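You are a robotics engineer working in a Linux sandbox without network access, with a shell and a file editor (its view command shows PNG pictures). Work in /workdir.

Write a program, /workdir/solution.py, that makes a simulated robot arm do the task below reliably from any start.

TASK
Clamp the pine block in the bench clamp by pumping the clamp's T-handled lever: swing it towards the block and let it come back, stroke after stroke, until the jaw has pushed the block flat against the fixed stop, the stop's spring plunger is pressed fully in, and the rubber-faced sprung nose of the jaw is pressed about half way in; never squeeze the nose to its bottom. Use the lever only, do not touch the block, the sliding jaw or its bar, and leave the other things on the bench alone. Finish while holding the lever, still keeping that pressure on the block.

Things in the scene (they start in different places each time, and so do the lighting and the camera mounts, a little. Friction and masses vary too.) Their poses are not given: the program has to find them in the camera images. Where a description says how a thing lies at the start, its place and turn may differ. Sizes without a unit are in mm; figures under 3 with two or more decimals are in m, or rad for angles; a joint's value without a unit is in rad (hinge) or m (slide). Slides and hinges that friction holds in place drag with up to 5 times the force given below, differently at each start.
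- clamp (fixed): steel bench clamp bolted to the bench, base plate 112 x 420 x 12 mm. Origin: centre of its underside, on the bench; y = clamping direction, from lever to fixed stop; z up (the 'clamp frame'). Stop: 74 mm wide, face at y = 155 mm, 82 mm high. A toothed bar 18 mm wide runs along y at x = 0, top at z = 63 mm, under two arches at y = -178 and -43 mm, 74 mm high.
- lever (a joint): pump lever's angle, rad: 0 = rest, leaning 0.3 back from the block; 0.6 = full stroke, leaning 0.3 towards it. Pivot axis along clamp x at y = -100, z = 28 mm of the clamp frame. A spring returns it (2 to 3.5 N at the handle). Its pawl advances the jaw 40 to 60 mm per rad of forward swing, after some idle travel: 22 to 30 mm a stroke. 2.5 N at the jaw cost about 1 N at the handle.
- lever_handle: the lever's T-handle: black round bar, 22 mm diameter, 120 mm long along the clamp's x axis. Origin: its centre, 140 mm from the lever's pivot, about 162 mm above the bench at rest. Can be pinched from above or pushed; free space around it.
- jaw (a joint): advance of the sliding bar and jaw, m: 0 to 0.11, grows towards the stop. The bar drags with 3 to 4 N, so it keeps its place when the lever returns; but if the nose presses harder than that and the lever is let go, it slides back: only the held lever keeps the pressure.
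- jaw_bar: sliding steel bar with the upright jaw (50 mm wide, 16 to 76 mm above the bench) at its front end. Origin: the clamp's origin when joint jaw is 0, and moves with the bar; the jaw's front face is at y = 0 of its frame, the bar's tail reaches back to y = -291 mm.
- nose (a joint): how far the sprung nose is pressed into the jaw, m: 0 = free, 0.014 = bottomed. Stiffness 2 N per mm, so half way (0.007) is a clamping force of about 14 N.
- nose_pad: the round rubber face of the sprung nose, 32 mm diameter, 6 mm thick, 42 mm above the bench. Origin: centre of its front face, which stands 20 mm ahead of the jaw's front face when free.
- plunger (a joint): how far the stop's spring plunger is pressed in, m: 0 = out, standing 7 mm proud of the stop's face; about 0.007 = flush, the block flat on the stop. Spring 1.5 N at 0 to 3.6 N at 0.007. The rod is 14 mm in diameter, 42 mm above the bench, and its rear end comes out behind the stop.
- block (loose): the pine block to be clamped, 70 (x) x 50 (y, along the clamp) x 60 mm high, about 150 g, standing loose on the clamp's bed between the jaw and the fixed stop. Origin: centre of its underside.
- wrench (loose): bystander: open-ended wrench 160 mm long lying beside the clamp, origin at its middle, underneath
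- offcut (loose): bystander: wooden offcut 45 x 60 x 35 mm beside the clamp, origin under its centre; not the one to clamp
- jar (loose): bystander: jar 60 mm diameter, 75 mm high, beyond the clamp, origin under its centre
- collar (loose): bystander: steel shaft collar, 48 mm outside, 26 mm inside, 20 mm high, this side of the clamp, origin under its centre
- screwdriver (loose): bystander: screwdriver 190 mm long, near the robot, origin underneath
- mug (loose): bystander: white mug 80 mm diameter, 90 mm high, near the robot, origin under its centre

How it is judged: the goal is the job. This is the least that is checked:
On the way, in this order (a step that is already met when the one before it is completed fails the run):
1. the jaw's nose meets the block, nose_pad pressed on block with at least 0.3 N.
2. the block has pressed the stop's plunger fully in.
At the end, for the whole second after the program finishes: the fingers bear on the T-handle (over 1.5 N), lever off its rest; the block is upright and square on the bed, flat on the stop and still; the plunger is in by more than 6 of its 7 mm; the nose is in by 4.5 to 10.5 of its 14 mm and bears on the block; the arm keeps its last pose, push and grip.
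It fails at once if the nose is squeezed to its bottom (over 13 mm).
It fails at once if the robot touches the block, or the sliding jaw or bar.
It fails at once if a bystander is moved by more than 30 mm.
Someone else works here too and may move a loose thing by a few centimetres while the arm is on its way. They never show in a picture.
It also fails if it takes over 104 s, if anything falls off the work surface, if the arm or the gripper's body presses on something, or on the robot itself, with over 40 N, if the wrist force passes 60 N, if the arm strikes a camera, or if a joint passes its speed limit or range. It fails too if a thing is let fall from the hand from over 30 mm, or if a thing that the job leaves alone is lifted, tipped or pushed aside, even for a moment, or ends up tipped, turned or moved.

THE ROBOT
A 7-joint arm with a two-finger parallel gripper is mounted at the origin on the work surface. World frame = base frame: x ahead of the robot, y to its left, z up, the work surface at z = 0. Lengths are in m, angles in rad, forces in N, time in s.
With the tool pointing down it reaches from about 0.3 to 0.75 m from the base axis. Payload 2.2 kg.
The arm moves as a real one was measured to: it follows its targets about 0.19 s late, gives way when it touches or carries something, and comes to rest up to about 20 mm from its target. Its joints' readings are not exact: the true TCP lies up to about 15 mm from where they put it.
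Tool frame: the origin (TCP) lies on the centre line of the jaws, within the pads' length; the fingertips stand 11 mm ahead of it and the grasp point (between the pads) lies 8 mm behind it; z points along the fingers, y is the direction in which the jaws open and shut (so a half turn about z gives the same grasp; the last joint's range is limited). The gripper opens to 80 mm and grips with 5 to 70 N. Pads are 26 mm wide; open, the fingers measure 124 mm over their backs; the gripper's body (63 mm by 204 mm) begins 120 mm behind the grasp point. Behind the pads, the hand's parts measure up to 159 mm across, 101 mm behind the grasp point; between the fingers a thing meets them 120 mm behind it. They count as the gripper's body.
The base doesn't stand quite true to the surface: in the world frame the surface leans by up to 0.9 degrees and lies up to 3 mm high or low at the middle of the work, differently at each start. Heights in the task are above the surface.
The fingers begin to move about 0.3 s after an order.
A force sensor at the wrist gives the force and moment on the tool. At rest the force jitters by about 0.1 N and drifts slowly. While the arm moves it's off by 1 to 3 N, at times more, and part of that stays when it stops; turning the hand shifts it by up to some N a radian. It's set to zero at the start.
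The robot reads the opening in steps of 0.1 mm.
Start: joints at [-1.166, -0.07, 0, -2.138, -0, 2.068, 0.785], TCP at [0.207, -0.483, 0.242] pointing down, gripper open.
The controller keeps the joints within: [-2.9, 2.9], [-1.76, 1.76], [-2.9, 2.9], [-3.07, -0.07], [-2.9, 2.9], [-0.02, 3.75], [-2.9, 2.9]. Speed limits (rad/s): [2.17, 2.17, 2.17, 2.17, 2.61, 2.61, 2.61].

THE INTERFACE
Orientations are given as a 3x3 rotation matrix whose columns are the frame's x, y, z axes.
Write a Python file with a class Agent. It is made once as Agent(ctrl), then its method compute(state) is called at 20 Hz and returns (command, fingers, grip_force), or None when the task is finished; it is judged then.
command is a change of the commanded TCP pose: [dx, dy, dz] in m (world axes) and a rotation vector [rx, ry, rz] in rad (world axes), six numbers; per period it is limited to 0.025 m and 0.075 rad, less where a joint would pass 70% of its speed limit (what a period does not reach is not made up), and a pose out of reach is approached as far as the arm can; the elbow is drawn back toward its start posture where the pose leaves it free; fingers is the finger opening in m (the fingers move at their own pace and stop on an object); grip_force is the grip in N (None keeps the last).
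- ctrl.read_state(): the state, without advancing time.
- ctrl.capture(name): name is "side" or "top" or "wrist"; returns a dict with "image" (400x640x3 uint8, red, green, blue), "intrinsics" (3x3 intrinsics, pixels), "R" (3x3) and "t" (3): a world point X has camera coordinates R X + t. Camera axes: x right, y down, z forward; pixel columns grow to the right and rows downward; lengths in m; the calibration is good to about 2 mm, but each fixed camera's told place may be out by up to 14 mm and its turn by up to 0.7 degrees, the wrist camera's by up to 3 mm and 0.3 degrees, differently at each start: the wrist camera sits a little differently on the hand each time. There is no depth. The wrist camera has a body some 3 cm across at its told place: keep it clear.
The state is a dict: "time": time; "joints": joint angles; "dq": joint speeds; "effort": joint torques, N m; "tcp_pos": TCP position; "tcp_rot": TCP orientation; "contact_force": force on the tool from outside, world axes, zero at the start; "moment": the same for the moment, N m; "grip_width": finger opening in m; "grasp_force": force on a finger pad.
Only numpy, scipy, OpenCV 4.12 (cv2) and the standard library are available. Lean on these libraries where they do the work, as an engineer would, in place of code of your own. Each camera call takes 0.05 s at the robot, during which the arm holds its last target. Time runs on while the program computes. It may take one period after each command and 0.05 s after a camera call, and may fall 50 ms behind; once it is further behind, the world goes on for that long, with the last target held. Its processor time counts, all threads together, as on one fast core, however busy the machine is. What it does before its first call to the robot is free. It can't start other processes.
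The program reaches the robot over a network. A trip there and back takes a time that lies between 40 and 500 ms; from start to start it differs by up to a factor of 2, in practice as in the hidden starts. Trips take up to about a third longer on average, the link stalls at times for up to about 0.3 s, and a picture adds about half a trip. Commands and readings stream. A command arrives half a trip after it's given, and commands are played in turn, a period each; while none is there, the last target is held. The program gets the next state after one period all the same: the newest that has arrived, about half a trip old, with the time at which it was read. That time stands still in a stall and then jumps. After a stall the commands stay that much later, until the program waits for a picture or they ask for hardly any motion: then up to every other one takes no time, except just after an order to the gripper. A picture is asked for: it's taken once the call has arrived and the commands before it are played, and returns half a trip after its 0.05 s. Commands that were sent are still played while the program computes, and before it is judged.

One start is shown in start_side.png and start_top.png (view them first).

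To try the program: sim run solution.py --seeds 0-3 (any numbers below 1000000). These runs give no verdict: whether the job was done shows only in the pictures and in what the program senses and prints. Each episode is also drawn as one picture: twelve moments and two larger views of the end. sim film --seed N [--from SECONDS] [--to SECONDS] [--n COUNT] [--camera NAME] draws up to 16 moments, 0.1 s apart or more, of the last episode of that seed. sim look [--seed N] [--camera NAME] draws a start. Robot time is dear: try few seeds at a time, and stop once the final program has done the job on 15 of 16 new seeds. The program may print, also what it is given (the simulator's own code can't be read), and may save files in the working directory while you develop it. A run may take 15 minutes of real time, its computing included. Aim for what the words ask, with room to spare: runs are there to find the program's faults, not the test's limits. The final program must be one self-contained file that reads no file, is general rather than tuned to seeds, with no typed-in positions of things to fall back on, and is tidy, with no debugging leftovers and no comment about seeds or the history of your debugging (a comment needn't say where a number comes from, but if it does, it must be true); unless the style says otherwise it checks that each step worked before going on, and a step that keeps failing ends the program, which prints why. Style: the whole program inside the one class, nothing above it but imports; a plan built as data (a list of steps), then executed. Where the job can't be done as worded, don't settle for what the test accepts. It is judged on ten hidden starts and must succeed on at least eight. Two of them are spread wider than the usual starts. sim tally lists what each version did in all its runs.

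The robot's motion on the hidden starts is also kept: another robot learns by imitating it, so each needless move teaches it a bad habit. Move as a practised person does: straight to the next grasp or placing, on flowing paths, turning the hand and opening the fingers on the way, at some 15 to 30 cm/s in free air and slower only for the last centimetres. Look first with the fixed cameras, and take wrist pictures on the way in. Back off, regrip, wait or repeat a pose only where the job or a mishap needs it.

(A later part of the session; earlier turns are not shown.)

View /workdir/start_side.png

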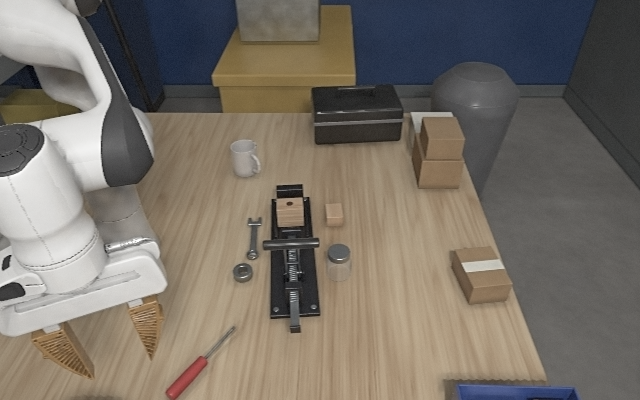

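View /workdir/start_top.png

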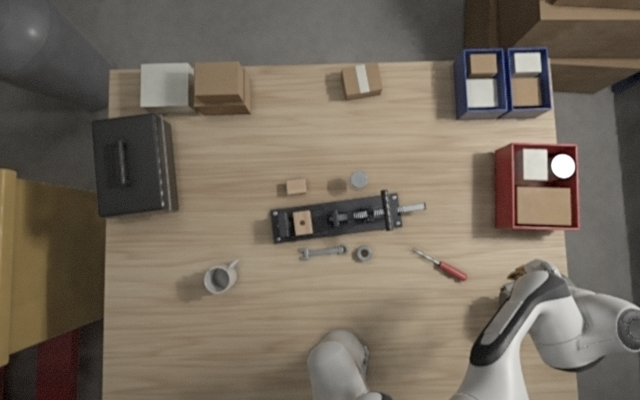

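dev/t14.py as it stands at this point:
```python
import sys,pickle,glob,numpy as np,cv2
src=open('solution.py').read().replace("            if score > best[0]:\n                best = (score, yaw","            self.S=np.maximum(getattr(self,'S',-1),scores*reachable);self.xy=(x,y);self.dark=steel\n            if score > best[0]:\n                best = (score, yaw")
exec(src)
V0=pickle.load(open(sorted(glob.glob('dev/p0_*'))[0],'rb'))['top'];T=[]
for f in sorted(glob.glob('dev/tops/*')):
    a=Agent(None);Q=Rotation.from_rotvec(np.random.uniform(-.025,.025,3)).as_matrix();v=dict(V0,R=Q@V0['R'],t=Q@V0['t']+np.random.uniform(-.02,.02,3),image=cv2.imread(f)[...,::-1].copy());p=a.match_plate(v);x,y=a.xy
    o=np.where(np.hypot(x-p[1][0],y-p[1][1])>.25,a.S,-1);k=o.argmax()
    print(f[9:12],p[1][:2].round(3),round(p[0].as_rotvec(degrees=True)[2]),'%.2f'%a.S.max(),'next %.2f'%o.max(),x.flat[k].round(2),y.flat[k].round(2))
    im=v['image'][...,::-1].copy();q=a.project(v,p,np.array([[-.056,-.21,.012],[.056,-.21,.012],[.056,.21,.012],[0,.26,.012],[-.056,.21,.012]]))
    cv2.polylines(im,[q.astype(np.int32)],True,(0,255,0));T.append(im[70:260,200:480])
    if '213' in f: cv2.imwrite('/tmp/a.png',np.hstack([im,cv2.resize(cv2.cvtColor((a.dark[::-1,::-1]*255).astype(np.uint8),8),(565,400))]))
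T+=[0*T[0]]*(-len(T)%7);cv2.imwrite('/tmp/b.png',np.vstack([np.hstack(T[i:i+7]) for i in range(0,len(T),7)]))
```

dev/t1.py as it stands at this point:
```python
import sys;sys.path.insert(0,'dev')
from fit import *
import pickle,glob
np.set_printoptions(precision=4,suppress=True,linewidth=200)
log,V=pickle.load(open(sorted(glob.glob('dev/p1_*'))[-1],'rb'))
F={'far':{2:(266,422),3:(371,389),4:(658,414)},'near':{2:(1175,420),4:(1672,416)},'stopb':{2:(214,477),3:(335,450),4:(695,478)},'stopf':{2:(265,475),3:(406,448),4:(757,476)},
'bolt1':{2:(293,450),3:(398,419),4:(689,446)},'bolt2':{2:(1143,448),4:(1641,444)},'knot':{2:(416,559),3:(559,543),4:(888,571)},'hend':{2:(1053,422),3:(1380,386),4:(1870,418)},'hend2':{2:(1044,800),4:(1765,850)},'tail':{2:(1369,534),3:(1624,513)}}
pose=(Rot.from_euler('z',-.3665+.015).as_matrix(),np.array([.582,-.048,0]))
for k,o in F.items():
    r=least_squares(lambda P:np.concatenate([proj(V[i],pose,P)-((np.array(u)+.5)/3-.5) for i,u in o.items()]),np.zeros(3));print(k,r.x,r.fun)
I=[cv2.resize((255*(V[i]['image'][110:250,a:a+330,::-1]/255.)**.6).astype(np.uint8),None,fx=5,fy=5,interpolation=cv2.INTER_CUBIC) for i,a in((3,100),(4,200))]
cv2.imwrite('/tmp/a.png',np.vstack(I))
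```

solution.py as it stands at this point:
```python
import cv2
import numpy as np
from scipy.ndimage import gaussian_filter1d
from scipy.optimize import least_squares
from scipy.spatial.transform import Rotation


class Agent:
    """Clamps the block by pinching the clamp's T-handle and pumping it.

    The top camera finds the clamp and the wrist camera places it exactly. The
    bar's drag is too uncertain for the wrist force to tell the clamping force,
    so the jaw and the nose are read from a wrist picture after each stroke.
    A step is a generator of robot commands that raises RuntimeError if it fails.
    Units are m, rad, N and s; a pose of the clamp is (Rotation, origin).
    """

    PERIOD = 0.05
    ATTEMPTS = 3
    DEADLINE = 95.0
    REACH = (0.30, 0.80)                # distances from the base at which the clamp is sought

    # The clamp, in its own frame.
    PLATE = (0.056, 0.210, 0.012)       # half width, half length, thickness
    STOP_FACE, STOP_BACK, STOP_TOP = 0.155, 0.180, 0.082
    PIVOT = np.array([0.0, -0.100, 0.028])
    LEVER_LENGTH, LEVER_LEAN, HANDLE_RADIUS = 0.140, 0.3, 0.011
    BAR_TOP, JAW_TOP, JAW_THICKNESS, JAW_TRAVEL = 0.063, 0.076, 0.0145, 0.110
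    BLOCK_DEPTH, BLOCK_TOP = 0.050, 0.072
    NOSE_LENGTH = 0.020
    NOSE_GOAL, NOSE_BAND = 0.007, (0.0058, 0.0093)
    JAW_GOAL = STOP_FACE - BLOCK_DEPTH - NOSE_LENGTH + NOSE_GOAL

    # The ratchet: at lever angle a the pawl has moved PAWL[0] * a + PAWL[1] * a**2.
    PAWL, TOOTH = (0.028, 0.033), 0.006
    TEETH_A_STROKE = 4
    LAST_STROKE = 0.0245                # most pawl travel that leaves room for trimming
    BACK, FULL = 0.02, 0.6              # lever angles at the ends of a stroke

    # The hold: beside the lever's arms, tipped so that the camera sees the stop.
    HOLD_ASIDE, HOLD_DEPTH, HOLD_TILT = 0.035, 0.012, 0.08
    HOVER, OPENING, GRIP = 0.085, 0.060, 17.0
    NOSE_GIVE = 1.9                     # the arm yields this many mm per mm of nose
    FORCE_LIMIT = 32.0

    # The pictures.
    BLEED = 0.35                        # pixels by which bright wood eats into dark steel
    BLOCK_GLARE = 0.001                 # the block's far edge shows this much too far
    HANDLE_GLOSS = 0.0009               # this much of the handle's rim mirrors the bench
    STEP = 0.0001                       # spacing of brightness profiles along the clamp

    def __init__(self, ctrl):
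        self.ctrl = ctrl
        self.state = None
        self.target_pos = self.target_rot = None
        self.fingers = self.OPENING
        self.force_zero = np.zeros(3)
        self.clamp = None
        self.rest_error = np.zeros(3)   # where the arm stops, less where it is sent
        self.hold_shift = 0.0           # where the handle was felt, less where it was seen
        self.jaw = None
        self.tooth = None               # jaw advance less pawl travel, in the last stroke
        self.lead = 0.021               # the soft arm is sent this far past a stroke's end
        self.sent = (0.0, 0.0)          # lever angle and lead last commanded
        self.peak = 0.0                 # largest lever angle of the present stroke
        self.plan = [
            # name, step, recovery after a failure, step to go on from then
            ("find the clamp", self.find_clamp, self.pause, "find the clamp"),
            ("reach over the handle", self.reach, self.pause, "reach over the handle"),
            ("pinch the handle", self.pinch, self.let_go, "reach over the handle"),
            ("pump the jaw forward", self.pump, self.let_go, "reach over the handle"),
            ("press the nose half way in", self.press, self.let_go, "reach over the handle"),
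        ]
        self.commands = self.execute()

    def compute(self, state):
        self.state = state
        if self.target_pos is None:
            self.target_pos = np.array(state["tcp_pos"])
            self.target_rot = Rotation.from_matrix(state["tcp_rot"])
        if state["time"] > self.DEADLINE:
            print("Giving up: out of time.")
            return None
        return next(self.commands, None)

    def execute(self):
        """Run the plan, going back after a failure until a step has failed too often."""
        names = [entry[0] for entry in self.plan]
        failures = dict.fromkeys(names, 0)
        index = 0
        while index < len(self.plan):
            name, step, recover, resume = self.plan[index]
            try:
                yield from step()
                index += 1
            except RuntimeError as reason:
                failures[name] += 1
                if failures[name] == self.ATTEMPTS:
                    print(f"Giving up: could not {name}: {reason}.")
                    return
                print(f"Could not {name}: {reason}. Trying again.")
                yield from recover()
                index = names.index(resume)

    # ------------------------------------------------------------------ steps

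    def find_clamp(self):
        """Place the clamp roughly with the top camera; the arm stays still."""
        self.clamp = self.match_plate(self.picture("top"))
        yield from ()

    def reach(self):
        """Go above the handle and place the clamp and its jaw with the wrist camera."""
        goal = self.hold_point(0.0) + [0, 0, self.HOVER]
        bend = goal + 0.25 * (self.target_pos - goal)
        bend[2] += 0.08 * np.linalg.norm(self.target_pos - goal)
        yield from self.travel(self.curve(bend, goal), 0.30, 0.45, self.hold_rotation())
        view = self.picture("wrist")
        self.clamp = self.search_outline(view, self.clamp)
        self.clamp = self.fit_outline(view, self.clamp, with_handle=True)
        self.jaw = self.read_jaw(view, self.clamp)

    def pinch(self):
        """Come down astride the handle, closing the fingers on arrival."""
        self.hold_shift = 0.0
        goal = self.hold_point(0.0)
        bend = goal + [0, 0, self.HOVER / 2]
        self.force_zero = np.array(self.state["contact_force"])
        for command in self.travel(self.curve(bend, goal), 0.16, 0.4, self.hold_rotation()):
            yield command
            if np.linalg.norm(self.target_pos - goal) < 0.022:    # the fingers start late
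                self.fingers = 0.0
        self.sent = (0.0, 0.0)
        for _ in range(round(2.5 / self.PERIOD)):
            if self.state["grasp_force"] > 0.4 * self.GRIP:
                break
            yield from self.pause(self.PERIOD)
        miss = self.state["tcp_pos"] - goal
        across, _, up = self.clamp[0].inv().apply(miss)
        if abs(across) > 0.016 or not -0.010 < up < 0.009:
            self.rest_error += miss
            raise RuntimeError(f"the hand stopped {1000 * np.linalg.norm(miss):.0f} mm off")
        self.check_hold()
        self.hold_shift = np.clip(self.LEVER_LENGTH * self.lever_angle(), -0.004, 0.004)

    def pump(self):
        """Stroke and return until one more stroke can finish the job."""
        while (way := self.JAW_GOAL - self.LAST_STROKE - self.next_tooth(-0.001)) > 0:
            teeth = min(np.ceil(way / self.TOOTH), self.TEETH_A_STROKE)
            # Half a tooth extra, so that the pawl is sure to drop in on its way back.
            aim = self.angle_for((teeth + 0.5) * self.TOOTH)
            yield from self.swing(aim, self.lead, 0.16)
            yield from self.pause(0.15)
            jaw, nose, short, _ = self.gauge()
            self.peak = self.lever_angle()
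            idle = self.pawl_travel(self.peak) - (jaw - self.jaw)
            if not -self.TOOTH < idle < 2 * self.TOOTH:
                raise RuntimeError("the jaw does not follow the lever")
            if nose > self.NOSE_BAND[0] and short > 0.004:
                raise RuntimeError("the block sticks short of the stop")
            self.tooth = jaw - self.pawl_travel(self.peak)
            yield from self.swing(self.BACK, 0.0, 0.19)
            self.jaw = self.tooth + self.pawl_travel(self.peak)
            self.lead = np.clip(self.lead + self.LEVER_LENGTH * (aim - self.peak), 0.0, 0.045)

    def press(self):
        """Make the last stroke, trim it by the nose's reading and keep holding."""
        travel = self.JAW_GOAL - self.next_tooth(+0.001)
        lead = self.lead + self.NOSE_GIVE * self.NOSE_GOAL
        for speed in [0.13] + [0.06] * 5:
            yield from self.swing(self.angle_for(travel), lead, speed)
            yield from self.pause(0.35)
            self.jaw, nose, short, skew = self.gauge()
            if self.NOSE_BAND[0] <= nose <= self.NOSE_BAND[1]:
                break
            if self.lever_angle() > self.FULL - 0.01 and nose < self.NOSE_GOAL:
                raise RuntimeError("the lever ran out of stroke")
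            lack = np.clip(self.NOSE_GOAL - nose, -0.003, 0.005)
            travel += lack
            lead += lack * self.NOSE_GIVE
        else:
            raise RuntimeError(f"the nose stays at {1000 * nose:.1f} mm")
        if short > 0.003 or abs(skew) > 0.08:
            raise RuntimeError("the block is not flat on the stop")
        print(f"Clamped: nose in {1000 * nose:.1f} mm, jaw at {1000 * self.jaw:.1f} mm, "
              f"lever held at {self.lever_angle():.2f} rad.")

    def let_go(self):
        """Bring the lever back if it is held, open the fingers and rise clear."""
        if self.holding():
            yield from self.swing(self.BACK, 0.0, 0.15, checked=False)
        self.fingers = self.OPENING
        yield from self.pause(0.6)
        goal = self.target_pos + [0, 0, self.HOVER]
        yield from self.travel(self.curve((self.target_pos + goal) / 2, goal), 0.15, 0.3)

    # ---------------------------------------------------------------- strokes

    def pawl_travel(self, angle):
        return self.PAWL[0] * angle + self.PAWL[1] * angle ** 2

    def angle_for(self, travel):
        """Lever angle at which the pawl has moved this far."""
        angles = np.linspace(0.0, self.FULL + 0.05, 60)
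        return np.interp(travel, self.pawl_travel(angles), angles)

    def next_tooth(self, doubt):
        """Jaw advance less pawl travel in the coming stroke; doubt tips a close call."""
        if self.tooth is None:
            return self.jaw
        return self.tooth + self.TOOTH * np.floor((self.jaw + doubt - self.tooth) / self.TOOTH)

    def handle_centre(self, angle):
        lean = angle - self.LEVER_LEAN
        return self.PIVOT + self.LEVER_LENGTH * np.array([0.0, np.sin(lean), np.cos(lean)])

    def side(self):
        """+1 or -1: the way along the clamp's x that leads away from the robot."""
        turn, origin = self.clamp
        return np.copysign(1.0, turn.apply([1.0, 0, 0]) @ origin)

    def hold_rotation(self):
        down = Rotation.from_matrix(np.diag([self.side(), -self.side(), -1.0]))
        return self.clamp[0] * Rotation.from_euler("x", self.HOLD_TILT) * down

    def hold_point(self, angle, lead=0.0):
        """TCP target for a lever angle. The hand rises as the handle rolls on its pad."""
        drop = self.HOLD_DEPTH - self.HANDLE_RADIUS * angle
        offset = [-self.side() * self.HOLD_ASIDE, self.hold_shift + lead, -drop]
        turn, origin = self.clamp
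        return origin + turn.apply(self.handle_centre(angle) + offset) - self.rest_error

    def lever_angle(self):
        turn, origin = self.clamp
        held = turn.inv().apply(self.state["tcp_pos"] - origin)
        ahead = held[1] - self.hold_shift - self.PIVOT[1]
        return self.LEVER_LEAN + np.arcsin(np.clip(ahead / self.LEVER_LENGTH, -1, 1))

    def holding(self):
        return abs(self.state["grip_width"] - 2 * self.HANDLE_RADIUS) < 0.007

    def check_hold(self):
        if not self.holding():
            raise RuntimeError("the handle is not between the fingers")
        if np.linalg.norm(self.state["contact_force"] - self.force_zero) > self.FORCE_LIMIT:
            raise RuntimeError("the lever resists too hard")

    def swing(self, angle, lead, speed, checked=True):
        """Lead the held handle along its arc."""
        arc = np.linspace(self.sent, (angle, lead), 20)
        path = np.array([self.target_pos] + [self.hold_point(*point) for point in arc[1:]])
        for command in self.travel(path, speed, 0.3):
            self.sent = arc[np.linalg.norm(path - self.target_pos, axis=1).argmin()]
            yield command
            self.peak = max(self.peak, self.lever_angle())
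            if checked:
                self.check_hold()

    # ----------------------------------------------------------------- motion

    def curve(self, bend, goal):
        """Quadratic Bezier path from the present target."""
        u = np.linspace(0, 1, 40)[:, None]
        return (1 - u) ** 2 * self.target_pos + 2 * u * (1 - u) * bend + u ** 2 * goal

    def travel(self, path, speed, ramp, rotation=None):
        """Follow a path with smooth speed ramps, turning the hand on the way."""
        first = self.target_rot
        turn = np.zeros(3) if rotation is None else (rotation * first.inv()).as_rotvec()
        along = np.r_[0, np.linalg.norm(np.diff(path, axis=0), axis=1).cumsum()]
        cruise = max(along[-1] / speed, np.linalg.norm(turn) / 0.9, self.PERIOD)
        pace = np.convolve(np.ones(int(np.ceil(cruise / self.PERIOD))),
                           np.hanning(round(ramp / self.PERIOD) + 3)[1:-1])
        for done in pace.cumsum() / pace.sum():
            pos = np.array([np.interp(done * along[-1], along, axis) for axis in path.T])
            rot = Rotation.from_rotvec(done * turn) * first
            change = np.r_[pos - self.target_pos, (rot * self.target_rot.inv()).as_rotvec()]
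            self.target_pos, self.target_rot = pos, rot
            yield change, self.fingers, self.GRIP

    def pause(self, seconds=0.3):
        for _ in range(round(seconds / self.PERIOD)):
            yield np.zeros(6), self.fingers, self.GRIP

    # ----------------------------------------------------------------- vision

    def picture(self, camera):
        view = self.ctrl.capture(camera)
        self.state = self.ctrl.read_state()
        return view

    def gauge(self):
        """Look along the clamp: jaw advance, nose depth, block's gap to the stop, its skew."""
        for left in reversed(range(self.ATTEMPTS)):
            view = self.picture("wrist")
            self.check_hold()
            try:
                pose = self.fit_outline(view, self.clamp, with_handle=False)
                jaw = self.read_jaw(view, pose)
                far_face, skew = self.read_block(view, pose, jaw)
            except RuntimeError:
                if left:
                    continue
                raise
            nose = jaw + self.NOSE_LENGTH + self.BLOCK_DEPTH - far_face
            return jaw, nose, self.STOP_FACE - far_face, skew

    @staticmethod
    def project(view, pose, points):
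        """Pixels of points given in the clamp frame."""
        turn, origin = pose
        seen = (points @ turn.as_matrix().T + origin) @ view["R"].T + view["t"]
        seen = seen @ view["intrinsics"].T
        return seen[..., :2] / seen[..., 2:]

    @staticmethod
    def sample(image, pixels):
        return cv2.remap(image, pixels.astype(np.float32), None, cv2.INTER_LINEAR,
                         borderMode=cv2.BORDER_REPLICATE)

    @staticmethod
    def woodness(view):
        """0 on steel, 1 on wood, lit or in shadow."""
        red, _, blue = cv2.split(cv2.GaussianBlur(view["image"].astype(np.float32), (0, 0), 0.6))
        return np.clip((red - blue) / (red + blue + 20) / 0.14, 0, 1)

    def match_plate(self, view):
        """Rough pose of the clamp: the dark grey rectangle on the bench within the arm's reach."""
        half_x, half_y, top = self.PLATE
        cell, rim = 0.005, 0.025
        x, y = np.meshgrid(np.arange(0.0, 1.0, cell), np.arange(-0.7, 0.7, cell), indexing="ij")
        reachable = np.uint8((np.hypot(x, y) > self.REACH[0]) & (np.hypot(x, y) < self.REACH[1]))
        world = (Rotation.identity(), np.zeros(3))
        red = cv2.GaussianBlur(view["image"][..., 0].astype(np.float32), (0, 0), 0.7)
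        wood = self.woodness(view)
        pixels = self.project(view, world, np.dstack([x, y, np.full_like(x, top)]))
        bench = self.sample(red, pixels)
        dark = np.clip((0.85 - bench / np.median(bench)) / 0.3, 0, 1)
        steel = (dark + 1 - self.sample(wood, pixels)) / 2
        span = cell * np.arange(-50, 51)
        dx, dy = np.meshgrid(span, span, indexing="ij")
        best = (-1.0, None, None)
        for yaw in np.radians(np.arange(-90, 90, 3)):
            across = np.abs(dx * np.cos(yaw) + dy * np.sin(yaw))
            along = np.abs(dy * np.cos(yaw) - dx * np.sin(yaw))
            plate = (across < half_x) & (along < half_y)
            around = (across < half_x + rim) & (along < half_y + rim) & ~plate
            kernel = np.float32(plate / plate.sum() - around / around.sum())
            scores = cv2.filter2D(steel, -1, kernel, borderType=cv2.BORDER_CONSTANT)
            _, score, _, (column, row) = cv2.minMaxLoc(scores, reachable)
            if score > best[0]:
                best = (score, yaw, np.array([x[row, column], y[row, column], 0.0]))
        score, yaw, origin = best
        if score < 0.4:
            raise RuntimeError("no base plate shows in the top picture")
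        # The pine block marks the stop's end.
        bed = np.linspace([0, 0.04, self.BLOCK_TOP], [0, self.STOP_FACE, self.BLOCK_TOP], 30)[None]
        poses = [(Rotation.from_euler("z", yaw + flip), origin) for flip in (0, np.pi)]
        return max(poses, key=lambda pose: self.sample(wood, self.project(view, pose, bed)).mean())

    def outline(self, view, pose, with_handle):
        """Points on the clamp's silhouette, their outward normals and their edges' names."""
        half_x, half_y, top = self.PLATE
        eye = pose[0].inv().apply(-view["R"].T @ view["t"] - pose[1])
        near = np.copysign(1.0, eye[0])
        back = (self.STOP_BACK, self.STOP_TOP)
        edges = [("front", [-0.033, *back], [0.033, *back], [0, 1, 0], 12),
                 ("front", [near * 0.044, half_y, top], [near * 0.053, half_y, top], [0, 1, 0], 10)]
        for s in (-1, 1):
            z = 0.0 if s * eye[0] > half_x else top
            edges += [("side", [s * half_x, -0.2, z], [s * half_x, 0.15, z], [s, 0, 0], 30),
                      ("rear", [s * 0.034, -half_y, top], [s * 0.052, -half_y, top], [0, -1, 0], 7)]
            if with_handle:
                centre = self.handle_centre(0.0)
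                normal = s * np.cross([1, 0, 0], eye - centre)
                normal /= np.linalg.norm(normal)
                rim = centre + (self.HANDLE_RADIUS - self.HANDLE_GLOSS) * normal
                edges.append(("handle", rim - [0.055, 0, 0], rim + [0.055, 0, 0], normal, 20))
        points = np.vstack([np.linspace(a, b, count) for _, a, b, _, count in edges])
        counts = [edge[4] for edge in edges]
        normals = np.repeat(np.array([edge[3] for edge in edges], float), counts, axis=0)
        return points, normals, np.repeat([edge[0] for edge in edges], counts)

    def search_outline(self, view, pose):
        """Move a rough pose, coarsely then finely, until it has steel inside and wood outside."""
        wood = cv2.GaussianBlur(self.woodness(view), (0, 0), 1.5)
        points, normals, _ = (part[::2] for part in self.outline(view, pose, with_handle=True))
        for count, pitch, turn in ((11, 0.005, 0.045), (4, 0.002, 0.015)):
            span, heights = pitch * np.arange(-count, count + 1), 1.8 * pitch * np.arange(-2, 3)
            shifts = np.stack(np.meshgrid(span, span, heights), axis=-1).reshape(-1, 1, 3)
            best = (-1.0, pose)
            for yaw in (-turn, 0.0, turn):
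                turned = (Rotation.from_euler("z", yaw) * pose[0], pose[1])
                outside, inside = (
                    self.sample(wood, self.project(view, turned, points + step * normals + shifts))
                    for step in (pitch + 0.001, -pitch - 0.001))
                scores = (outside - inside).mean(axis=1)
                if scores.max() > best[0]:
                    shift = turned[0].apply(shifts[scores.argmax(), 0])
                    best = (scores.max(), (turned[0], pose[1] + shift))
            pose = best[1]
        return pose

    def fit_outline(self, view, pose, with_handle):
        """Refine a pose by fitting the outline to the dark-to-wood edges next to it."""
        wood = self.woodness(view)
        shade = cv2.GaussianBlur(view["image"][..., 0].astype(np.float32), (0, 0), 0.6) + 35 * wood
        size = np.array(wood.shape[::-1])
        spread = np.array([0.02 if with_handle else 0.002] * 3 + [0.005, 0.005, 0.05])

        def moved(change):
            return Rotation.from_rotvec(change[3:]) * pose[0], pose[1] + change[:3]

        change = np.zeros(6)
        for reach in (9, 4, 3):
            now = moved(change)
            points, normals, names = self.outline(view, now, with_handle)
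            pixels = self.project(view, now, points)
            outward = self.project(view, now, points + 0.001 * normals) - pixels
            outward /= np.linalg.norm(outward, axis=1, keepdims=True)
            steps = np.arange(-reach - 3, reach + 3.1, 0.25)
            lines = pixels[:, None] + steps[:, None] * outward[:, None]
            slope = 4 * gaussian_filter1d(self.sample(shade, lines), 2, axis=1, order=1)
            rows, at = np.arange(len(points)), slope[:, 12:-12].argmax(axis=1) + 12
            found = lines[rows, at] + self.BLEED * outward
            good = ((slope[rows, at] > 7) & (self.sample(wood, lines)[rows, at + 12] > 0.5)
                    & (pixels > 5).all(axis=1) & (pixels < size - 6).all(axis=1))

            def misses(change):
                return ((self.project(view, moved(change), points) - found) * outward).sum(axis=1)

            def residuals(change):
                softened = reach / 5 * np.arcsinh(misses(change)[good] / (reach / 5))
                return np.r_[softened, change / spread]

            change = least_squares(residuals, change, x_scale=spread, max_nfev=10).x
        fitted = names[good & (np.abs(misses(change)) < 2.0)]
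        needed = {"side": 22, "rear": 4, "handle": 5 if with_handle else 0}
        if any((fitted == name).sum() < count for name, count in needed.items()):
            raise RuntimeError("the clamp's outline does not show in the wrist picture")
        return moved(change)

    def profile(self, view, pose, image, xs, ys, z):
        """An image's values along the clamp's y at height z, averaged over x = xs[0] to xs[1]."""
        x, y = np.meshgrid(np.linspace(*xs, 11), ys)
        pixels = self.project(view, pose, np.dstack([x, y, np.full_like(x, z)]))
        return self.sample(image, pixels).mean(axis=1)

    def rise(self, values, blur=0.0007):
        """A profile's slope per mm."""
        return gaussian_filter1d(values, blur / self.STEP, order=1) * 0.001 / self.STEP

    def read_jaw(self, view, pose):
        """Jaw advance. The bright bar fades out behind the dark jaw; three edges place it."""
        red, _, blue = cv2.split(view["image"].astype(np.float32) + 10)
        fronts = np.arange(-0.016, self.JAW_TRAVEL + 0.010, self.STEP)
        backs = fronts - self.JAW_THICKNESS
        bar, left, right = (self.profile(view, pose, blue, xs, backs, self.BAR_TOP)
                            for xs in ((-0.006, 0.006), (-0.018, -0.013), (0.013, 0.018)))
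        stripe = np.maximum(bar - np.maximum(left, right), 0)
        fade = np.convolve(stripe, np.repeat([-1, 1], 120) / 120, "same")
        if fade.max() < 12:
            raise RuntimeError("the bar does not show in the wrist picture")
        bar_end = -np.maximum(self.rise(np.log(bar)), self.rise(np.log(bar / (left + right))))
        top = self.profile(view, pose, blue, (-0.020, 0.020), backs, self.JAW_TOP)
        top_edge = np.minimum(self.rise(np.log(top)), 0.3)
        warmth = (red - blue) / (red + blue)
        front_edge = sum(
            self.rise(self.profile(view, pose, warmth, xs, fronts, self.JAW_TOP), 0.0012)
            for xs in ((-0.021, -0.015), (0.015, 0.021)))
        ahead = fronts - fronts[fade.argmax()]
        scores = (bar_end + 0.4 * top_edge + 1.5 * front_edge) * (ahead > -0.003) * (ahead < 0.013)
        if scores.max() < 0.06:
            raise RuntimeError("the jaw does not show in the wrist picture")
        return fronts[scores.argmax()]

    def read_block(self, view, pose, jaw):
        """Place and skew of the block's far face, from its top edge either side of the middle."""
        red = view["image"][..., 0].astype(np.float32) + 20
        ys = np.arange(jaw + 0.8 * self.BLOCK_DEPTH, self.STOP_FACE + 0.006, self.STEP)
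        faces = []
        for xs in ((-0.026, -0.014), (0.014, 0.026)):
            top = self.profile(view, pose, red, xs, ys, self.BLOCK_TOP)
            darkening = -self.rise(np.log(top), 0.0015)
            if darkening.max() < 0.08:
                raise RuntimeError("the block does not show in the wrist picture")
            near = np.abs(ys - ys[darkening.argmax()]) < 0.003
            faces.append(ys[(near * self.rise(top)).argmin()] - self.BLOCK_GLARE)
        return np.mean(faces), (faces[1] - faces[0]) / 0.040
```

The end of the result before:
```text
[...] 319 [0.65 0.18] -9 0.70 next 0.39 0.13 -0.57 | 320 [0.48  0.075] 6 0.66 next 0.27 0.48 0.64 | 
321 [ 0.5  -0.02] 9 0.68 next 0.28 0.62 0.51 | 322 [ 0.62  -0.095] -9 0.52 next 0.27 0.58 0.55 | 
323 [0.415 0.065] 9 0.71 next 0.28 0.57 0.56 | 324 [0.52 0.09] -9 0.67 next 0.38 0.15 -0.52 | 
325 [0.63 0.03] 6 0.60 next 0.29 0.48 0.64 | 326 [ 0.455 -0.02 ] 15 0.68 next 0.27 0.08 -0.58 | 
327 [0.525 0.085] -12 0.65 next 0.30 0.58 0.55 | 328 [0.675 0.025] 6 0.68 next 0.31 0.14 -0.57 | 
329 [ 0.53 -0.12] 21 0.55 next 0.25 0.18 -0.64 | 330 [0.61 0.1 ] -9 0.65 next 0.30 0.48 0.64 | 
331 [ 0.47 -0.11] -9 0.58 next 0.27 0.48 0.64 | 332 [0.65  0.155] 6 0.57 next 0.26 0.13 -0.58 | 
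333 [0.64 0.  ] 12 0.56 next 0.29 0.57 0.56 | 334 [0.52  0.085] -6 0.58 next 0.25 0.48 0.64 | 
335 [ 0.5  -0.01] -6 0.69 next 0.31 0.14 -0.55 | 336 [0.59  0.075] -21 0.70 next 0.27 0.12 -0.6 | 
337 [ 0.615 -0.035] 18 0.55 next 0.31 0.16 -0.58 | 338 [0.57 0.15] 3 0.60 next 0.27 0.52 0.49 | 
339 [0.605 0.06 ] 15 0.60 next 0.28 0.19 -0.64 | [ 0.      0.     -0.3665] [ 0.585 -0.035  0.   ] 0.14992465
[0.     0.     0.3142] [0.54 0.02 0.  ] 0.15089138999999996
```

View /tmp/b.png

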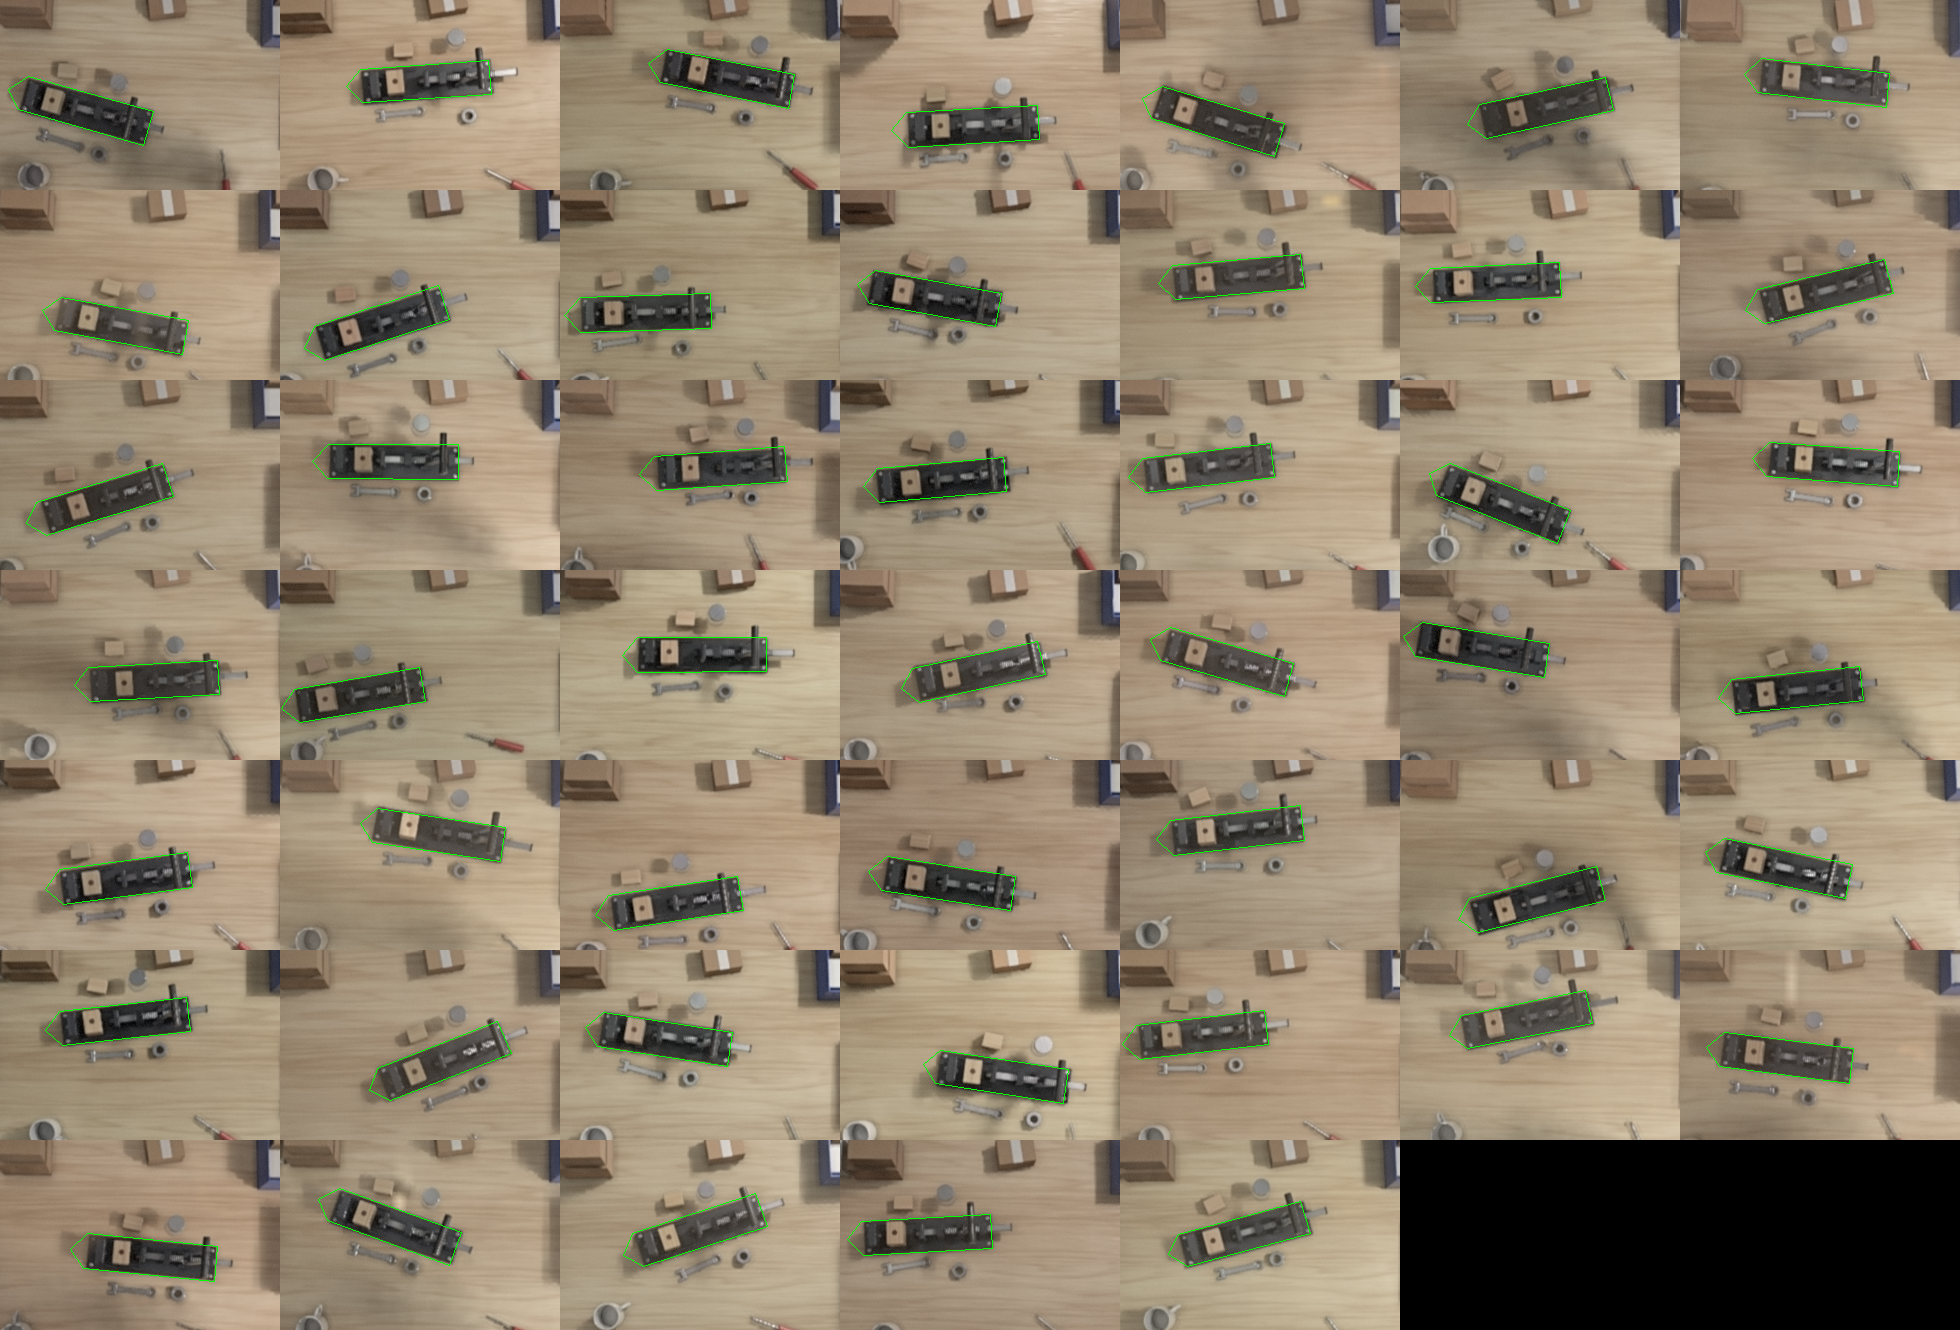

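```bash
cd /workdir; cat > dev/t15.py <<'E'
import sys,pickle,glob,numpy as np,cv2
V0=pickle.load(open(sorted(glob.glob('dev/p0_*'))[0],'rb'))['top']
for w in(0,.25,.5):
    src=open('solution.py').read().replace("            if score > best[0]:\n                best = (score, yaw","            self.S=np.maximum(getattr(self,'S',-1),scores*reachable);self.xy=(x,y)\n            if score > best[0]:\n                best = (score, yaw").replace("(dark + 1 - self.sample(wood, pixels)) / 2",f"{1-w}*dark+{w}*(1-self.sample(wood,pixels))").replace("        return max(poses,","        self.fl=[self.sample(wood, self.project(view, pose, bed)).mean() for pose in poses]\n        return max(poses,")
    exec(src);R=[];np.random.seed(0)
    for f in sorted(glob.glob('dev/tops/*')):
        a=Agent(None);Q=Rotation.from_rotvec(np.random.uniform(-.025,.025,3)).as_matrix();v=dict(V0,R=Q@V0['R'],t=Q@V0['t']+np.random.uniform(-.02,.02,3),image=cv2.imread(f)[...,::-1].copy());p=a.match_plate(v);x,y=a.xy
        R.append((a.S.max(),np.where(np.hypot(x-p[1][0],y-p[1][1])>.25,a.S,-1).max(),a.fl[0]-a.fl[1]))
    R=np.array(R);print(w,'true min %.2f rival max %.2f gap min %.2f flip min %.2f'%(R[:,0].min(),R[:,1].max(),(R[:,0]-R[:,1]).min(),R[:,2].min()))
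E
python dev/t15.py
```

```text
0 true min 0.58 rival max 0.46 gap min 0.16 flip min 0.35
0.25 true min 0.56 rival max 0.43 gap min 0.17 flip min 0.35
0.5 true min 0.48 rival max 0.40 gap min 0.11 flip min 0.39
```

```bash
cd /workdir; sed -i 's/for w in(0,.25,.5):/for w,k in((.25,1.5),(.25,2),(.25,3)):/; s/    exec(src)/    src=src.replace("- around \/",f"- {k}*around \/").replace("score < 0.4","score < -1");exec(src)/' dev/t15.py; python dev/t15.py
```

```text
0.25 true min 0.45 rival max 0.35 gap min 0.17 flip min 0.35
0.25 true min 0.32 rival max 0.28 gap min 0.15 flip min -0.47
0.25 true min 0.15 rival max 0.14 gap min 0.05 flip min -0.47
```

```bash
cd /workdir; sed -i 's|steel = (dark + 1 - self.sample(wood, pixels)) / 2|steel = 0.75 * dark + 0.25 * (1 - self.sample(wood, pixels))|' solution.py; md5sum solution.py; sim run solution.py --seeds 213 | grep -v drawn; sim run solution.py --seeds 400-403 | grep -v drawn
```

```text
3c32a157b8fcf30931fb31709202fede  solution.py
seed 213: ran (13.48 s, 0.28 s of it while the program computed)
  peaks (forces smoothed over 0.04 s; joint_speed as a share of its limit): {'wrist_N': 15.67, 'joint_speed': 0.22}
  printed:
    Clamped: nose in 7.2 mm, jaw at 91.7 mm, lever held at 0.47 rad.
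1 run
seed 400: ran (15.27 s, 0.28 s of it while the program computed)
  peaks (forces smoothed over 0.04 s; joint_speed as a share of its limit): {'wrist_N': 15.07, 'joint_speed': 0.19}
  printed:
    Clamped: nose in 7.6 mm, jaw at 92.3 mm, lever held at 0.38 rad.
seed 401: ran (17.25 s, 0.28 s of it while the program computed)
  peaks (forces smoothed over 0.04 s; joint_speed as a share of its limit): {'wrist_N': 14.9, 'joint_speed': 0.17}
  printed:
    Clamped: nose in 7.3 mm, jaw at 91.7 mm, lever held at 0.48 rad.
seed 402: ran (16.77 s, 0.27 s of it while the program computed)
  peaks (forces smoothed over 0.04 s; joint_speed as a share of its limit): {'wrist_N': 15.77, 'joint_speed': 0.23}
  printed:
    Clamped: nose in 7.7 mm, jaw at 92.7 mm, lever held at 0.47 rad.
seed 403: ran (14.24 s, 0.27 s of it while the program computed)
  peaks (forces smoothed over 0.04 s; joint_speed as a share of its limit): {'wrist_N': 13.27, 'joint_speed': 0.21}
  printed:
    Clamped: nose in 7.2 mm, jaw at 92.2 mm, lever held at 0.48 rad.
4 run
```

```bash
cd /workdir; for r in 404-407 408-411 412-415; do sim run solution.py --seeds $r | grep -v -e drawn -e printed | tee /tmp/o.txt; grep -q -e "Could not" -e "Giving" /tmp/o.txt && break; done
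```

```text
seed 404: ran (13.75 s, 0.29 s of it while the program computed)
  peaks (forces smoothed over 0.04 s; joint_speed as a share of its limit): {'wrist_N': 13.69, 'joint_speed': 0.19}
    Clamped: nose in 7.8 mm, jaw at 92.3 mm, lever held at 0.48 rad.
seed 405: ran (18.25 s, 0.3 s of it while the program computed)
  peaks (forces smoothed over 0.04 s; joint_speed as a share of its limit): {'wrist_N': 14.74, 'joint_speed': 0.21}
    Clamped: nose in 6.9 mm, jaw at 91.8 mm, lever held at 0.47 rad.
seed 406: ran (15.9 s, 0.28 s of it while the program computed)
  peaks (forces smoothed over 0.04 s; joint_speed as a share of its limit): {'wrist_N': 12.24, 'joint_speed': 0.2}
    Clamped: nose in 6.9 mm, jaw at 91.9 mm, lever held at 0.46 rad.
seed 407: ran (17.41 s, 0.29 s of it while the program computed)
  peaks (forces smoothed over 0.04 s; joint_speed as a share of its limit): {'wrist_N': 12.84, 'joint_speed': 0.19}
    Clamped: nose in 7.3 mm, jaw at 92.3 mm, lever held at 0.47 rad.
4 run
seed 408: ran (15.29 s, 0.27 s of it while the program computed)
  peaks (forces smoothed over 0.04 s; joint_speed as a share of its limit): {'wrist_N': 13.85, 'joint_speed': 0.19}
    Clamped: nose in 6.6 mm, jaw at 91.4 mm, lever held at 0.46 rad.
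seed 409: ran (12.95 s, 0.29 s of it while the program computed)
  peaks (forces smoothed over 0.04 s; joint_speed as a share of its limit): {'wrist_N': 14.94, 'joint_speed': 0.23}
    Clamped: nose in 7.6 mm, jaw at 92.5 mm, lever held at 0.48 rad.
seed 410: ran (15.43 s, 0.28 s of it while the program computed)
  peaks (forces smoothed over 0.04 s; joint_speed as a share of its limit): {'wrist_N': 14.47, 'joint_speed': 0.19}
    Clamped: nose in 6.9 mm, jaw at 91.8 mm, lever held at 0.47 rad.
seed 411: ran (13.18 s, 0.28 s of it while the program computed)
  peaks (forces smoothed over 0.04 s; joint_speed as a share of its limit): {'wrist_N': 15.64, 'joint_speed': 0.25}
    Clamped: nose in 8.1 mm, jaw at 92.7 mm, lever held at 0.48 rad.
4 run
seed 412: ran (17.15 s, 0.27 s of it while the program computed)
  peaks (forces smoothed over 0.04 s; joint_speed as a share of its limit): {'wrist_N': 15.09, 'joint_speed': 0.19}
    Clamped: nose in 6.7 mm, jaw at 91.6 mm, lever held at 0.48 rad.
seed 413: ran (12.72 s, 0.25 s of it while the program computed)
  peaks (forces smoothed over 0.04 s; joint_speed as a share of its limit): {'wrist_N': 12.58, 'joint_speed': 0.18}
    Clamped: nose in 6.9 mm, jaw at 91.5 mm, lever held at 0.46 rad.
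seed 414: ran (13.31 s, 0.27 s of it while the program computed)
  peaks (forces smoothed over 0.04 s; joint_speed as a share of its limit): {'wrist_N': 13.57, 'joint_speed': 0.19}
    Clamped: nose in 6.2 mm, jaw at 91.0 mm, lever held at 0.45 rad.
seed 415: ran (15.05 s, 0.26 s of it while the program computed)
  peaks (forces smoothed over 0.04 s; joint_speed as a share of its limit): {'wrist_N': 14.19, 'joint_speed': 0.21}
    Clamped: nose in 6.8 mm, jaw at 91.8 mm, lever held at 0.46 rad.
4 run
```

```bash
cd /workdir; python - <<'E'
import cv2,glob,numpy as np
W=[]
for s in range(400,416):
    im=cv2.imread(glob.glob(f'pics/film_*_{s}.png')[0]);w=im[745:1005,:500].copy();cv2.putText(w,str(s),(430,30),0,.8,(0,0,255),2);W.append(w)
cv2.imwrite('/tmp/a.png',np.vstack([np.hstack(W[i:i+4]) for i in range(0,16,4)]))
E
sim tally | tail -2; md5sum solution.py; grep -n -i -e seed -e "open(" -e pickle solution.py; head -9 solution.py
```

View /tmp/a.png

```text
version 11, solution.py: 16 runs, on seeds 200-215; peak wrist force 17 N, highest fall 0 mm, largest shift of a thing to be left alone 0 mm
version 12, solution.py as it stands: 17 runs, on seeds 213,400-415; peak wrist force 16 N, highest fall 0 mm, largest shift of a thing to be left alone 0 mm
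3c32a157b8fcf30931fb31709202fede  solution.py
import cv2
import numpy as np
from scipy.ndimage import gaussian_filter1d
from scipy.optimize import least_squares
from scipy.spatial.transform import Rotation


class Agent:
    """Clamps the block by pinching the clamp's T-handle and pumping it.
```

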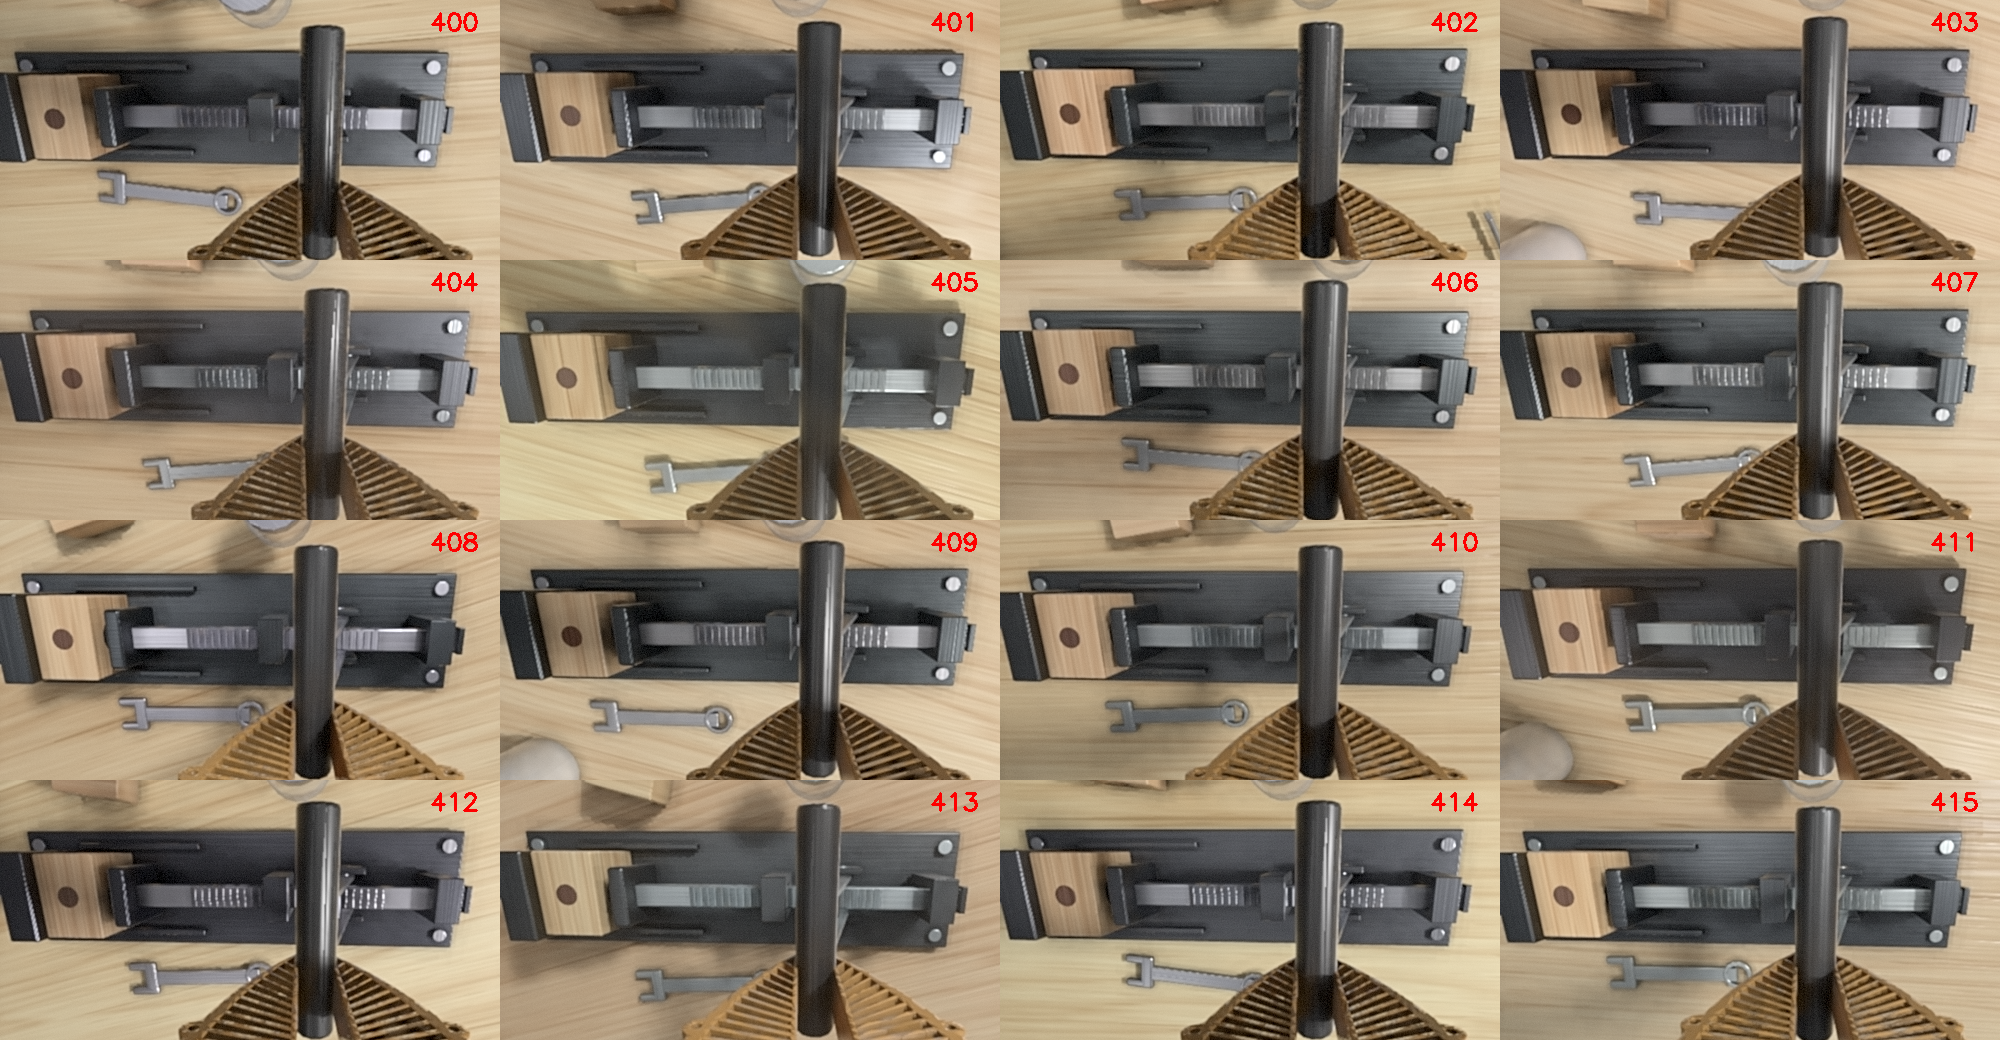

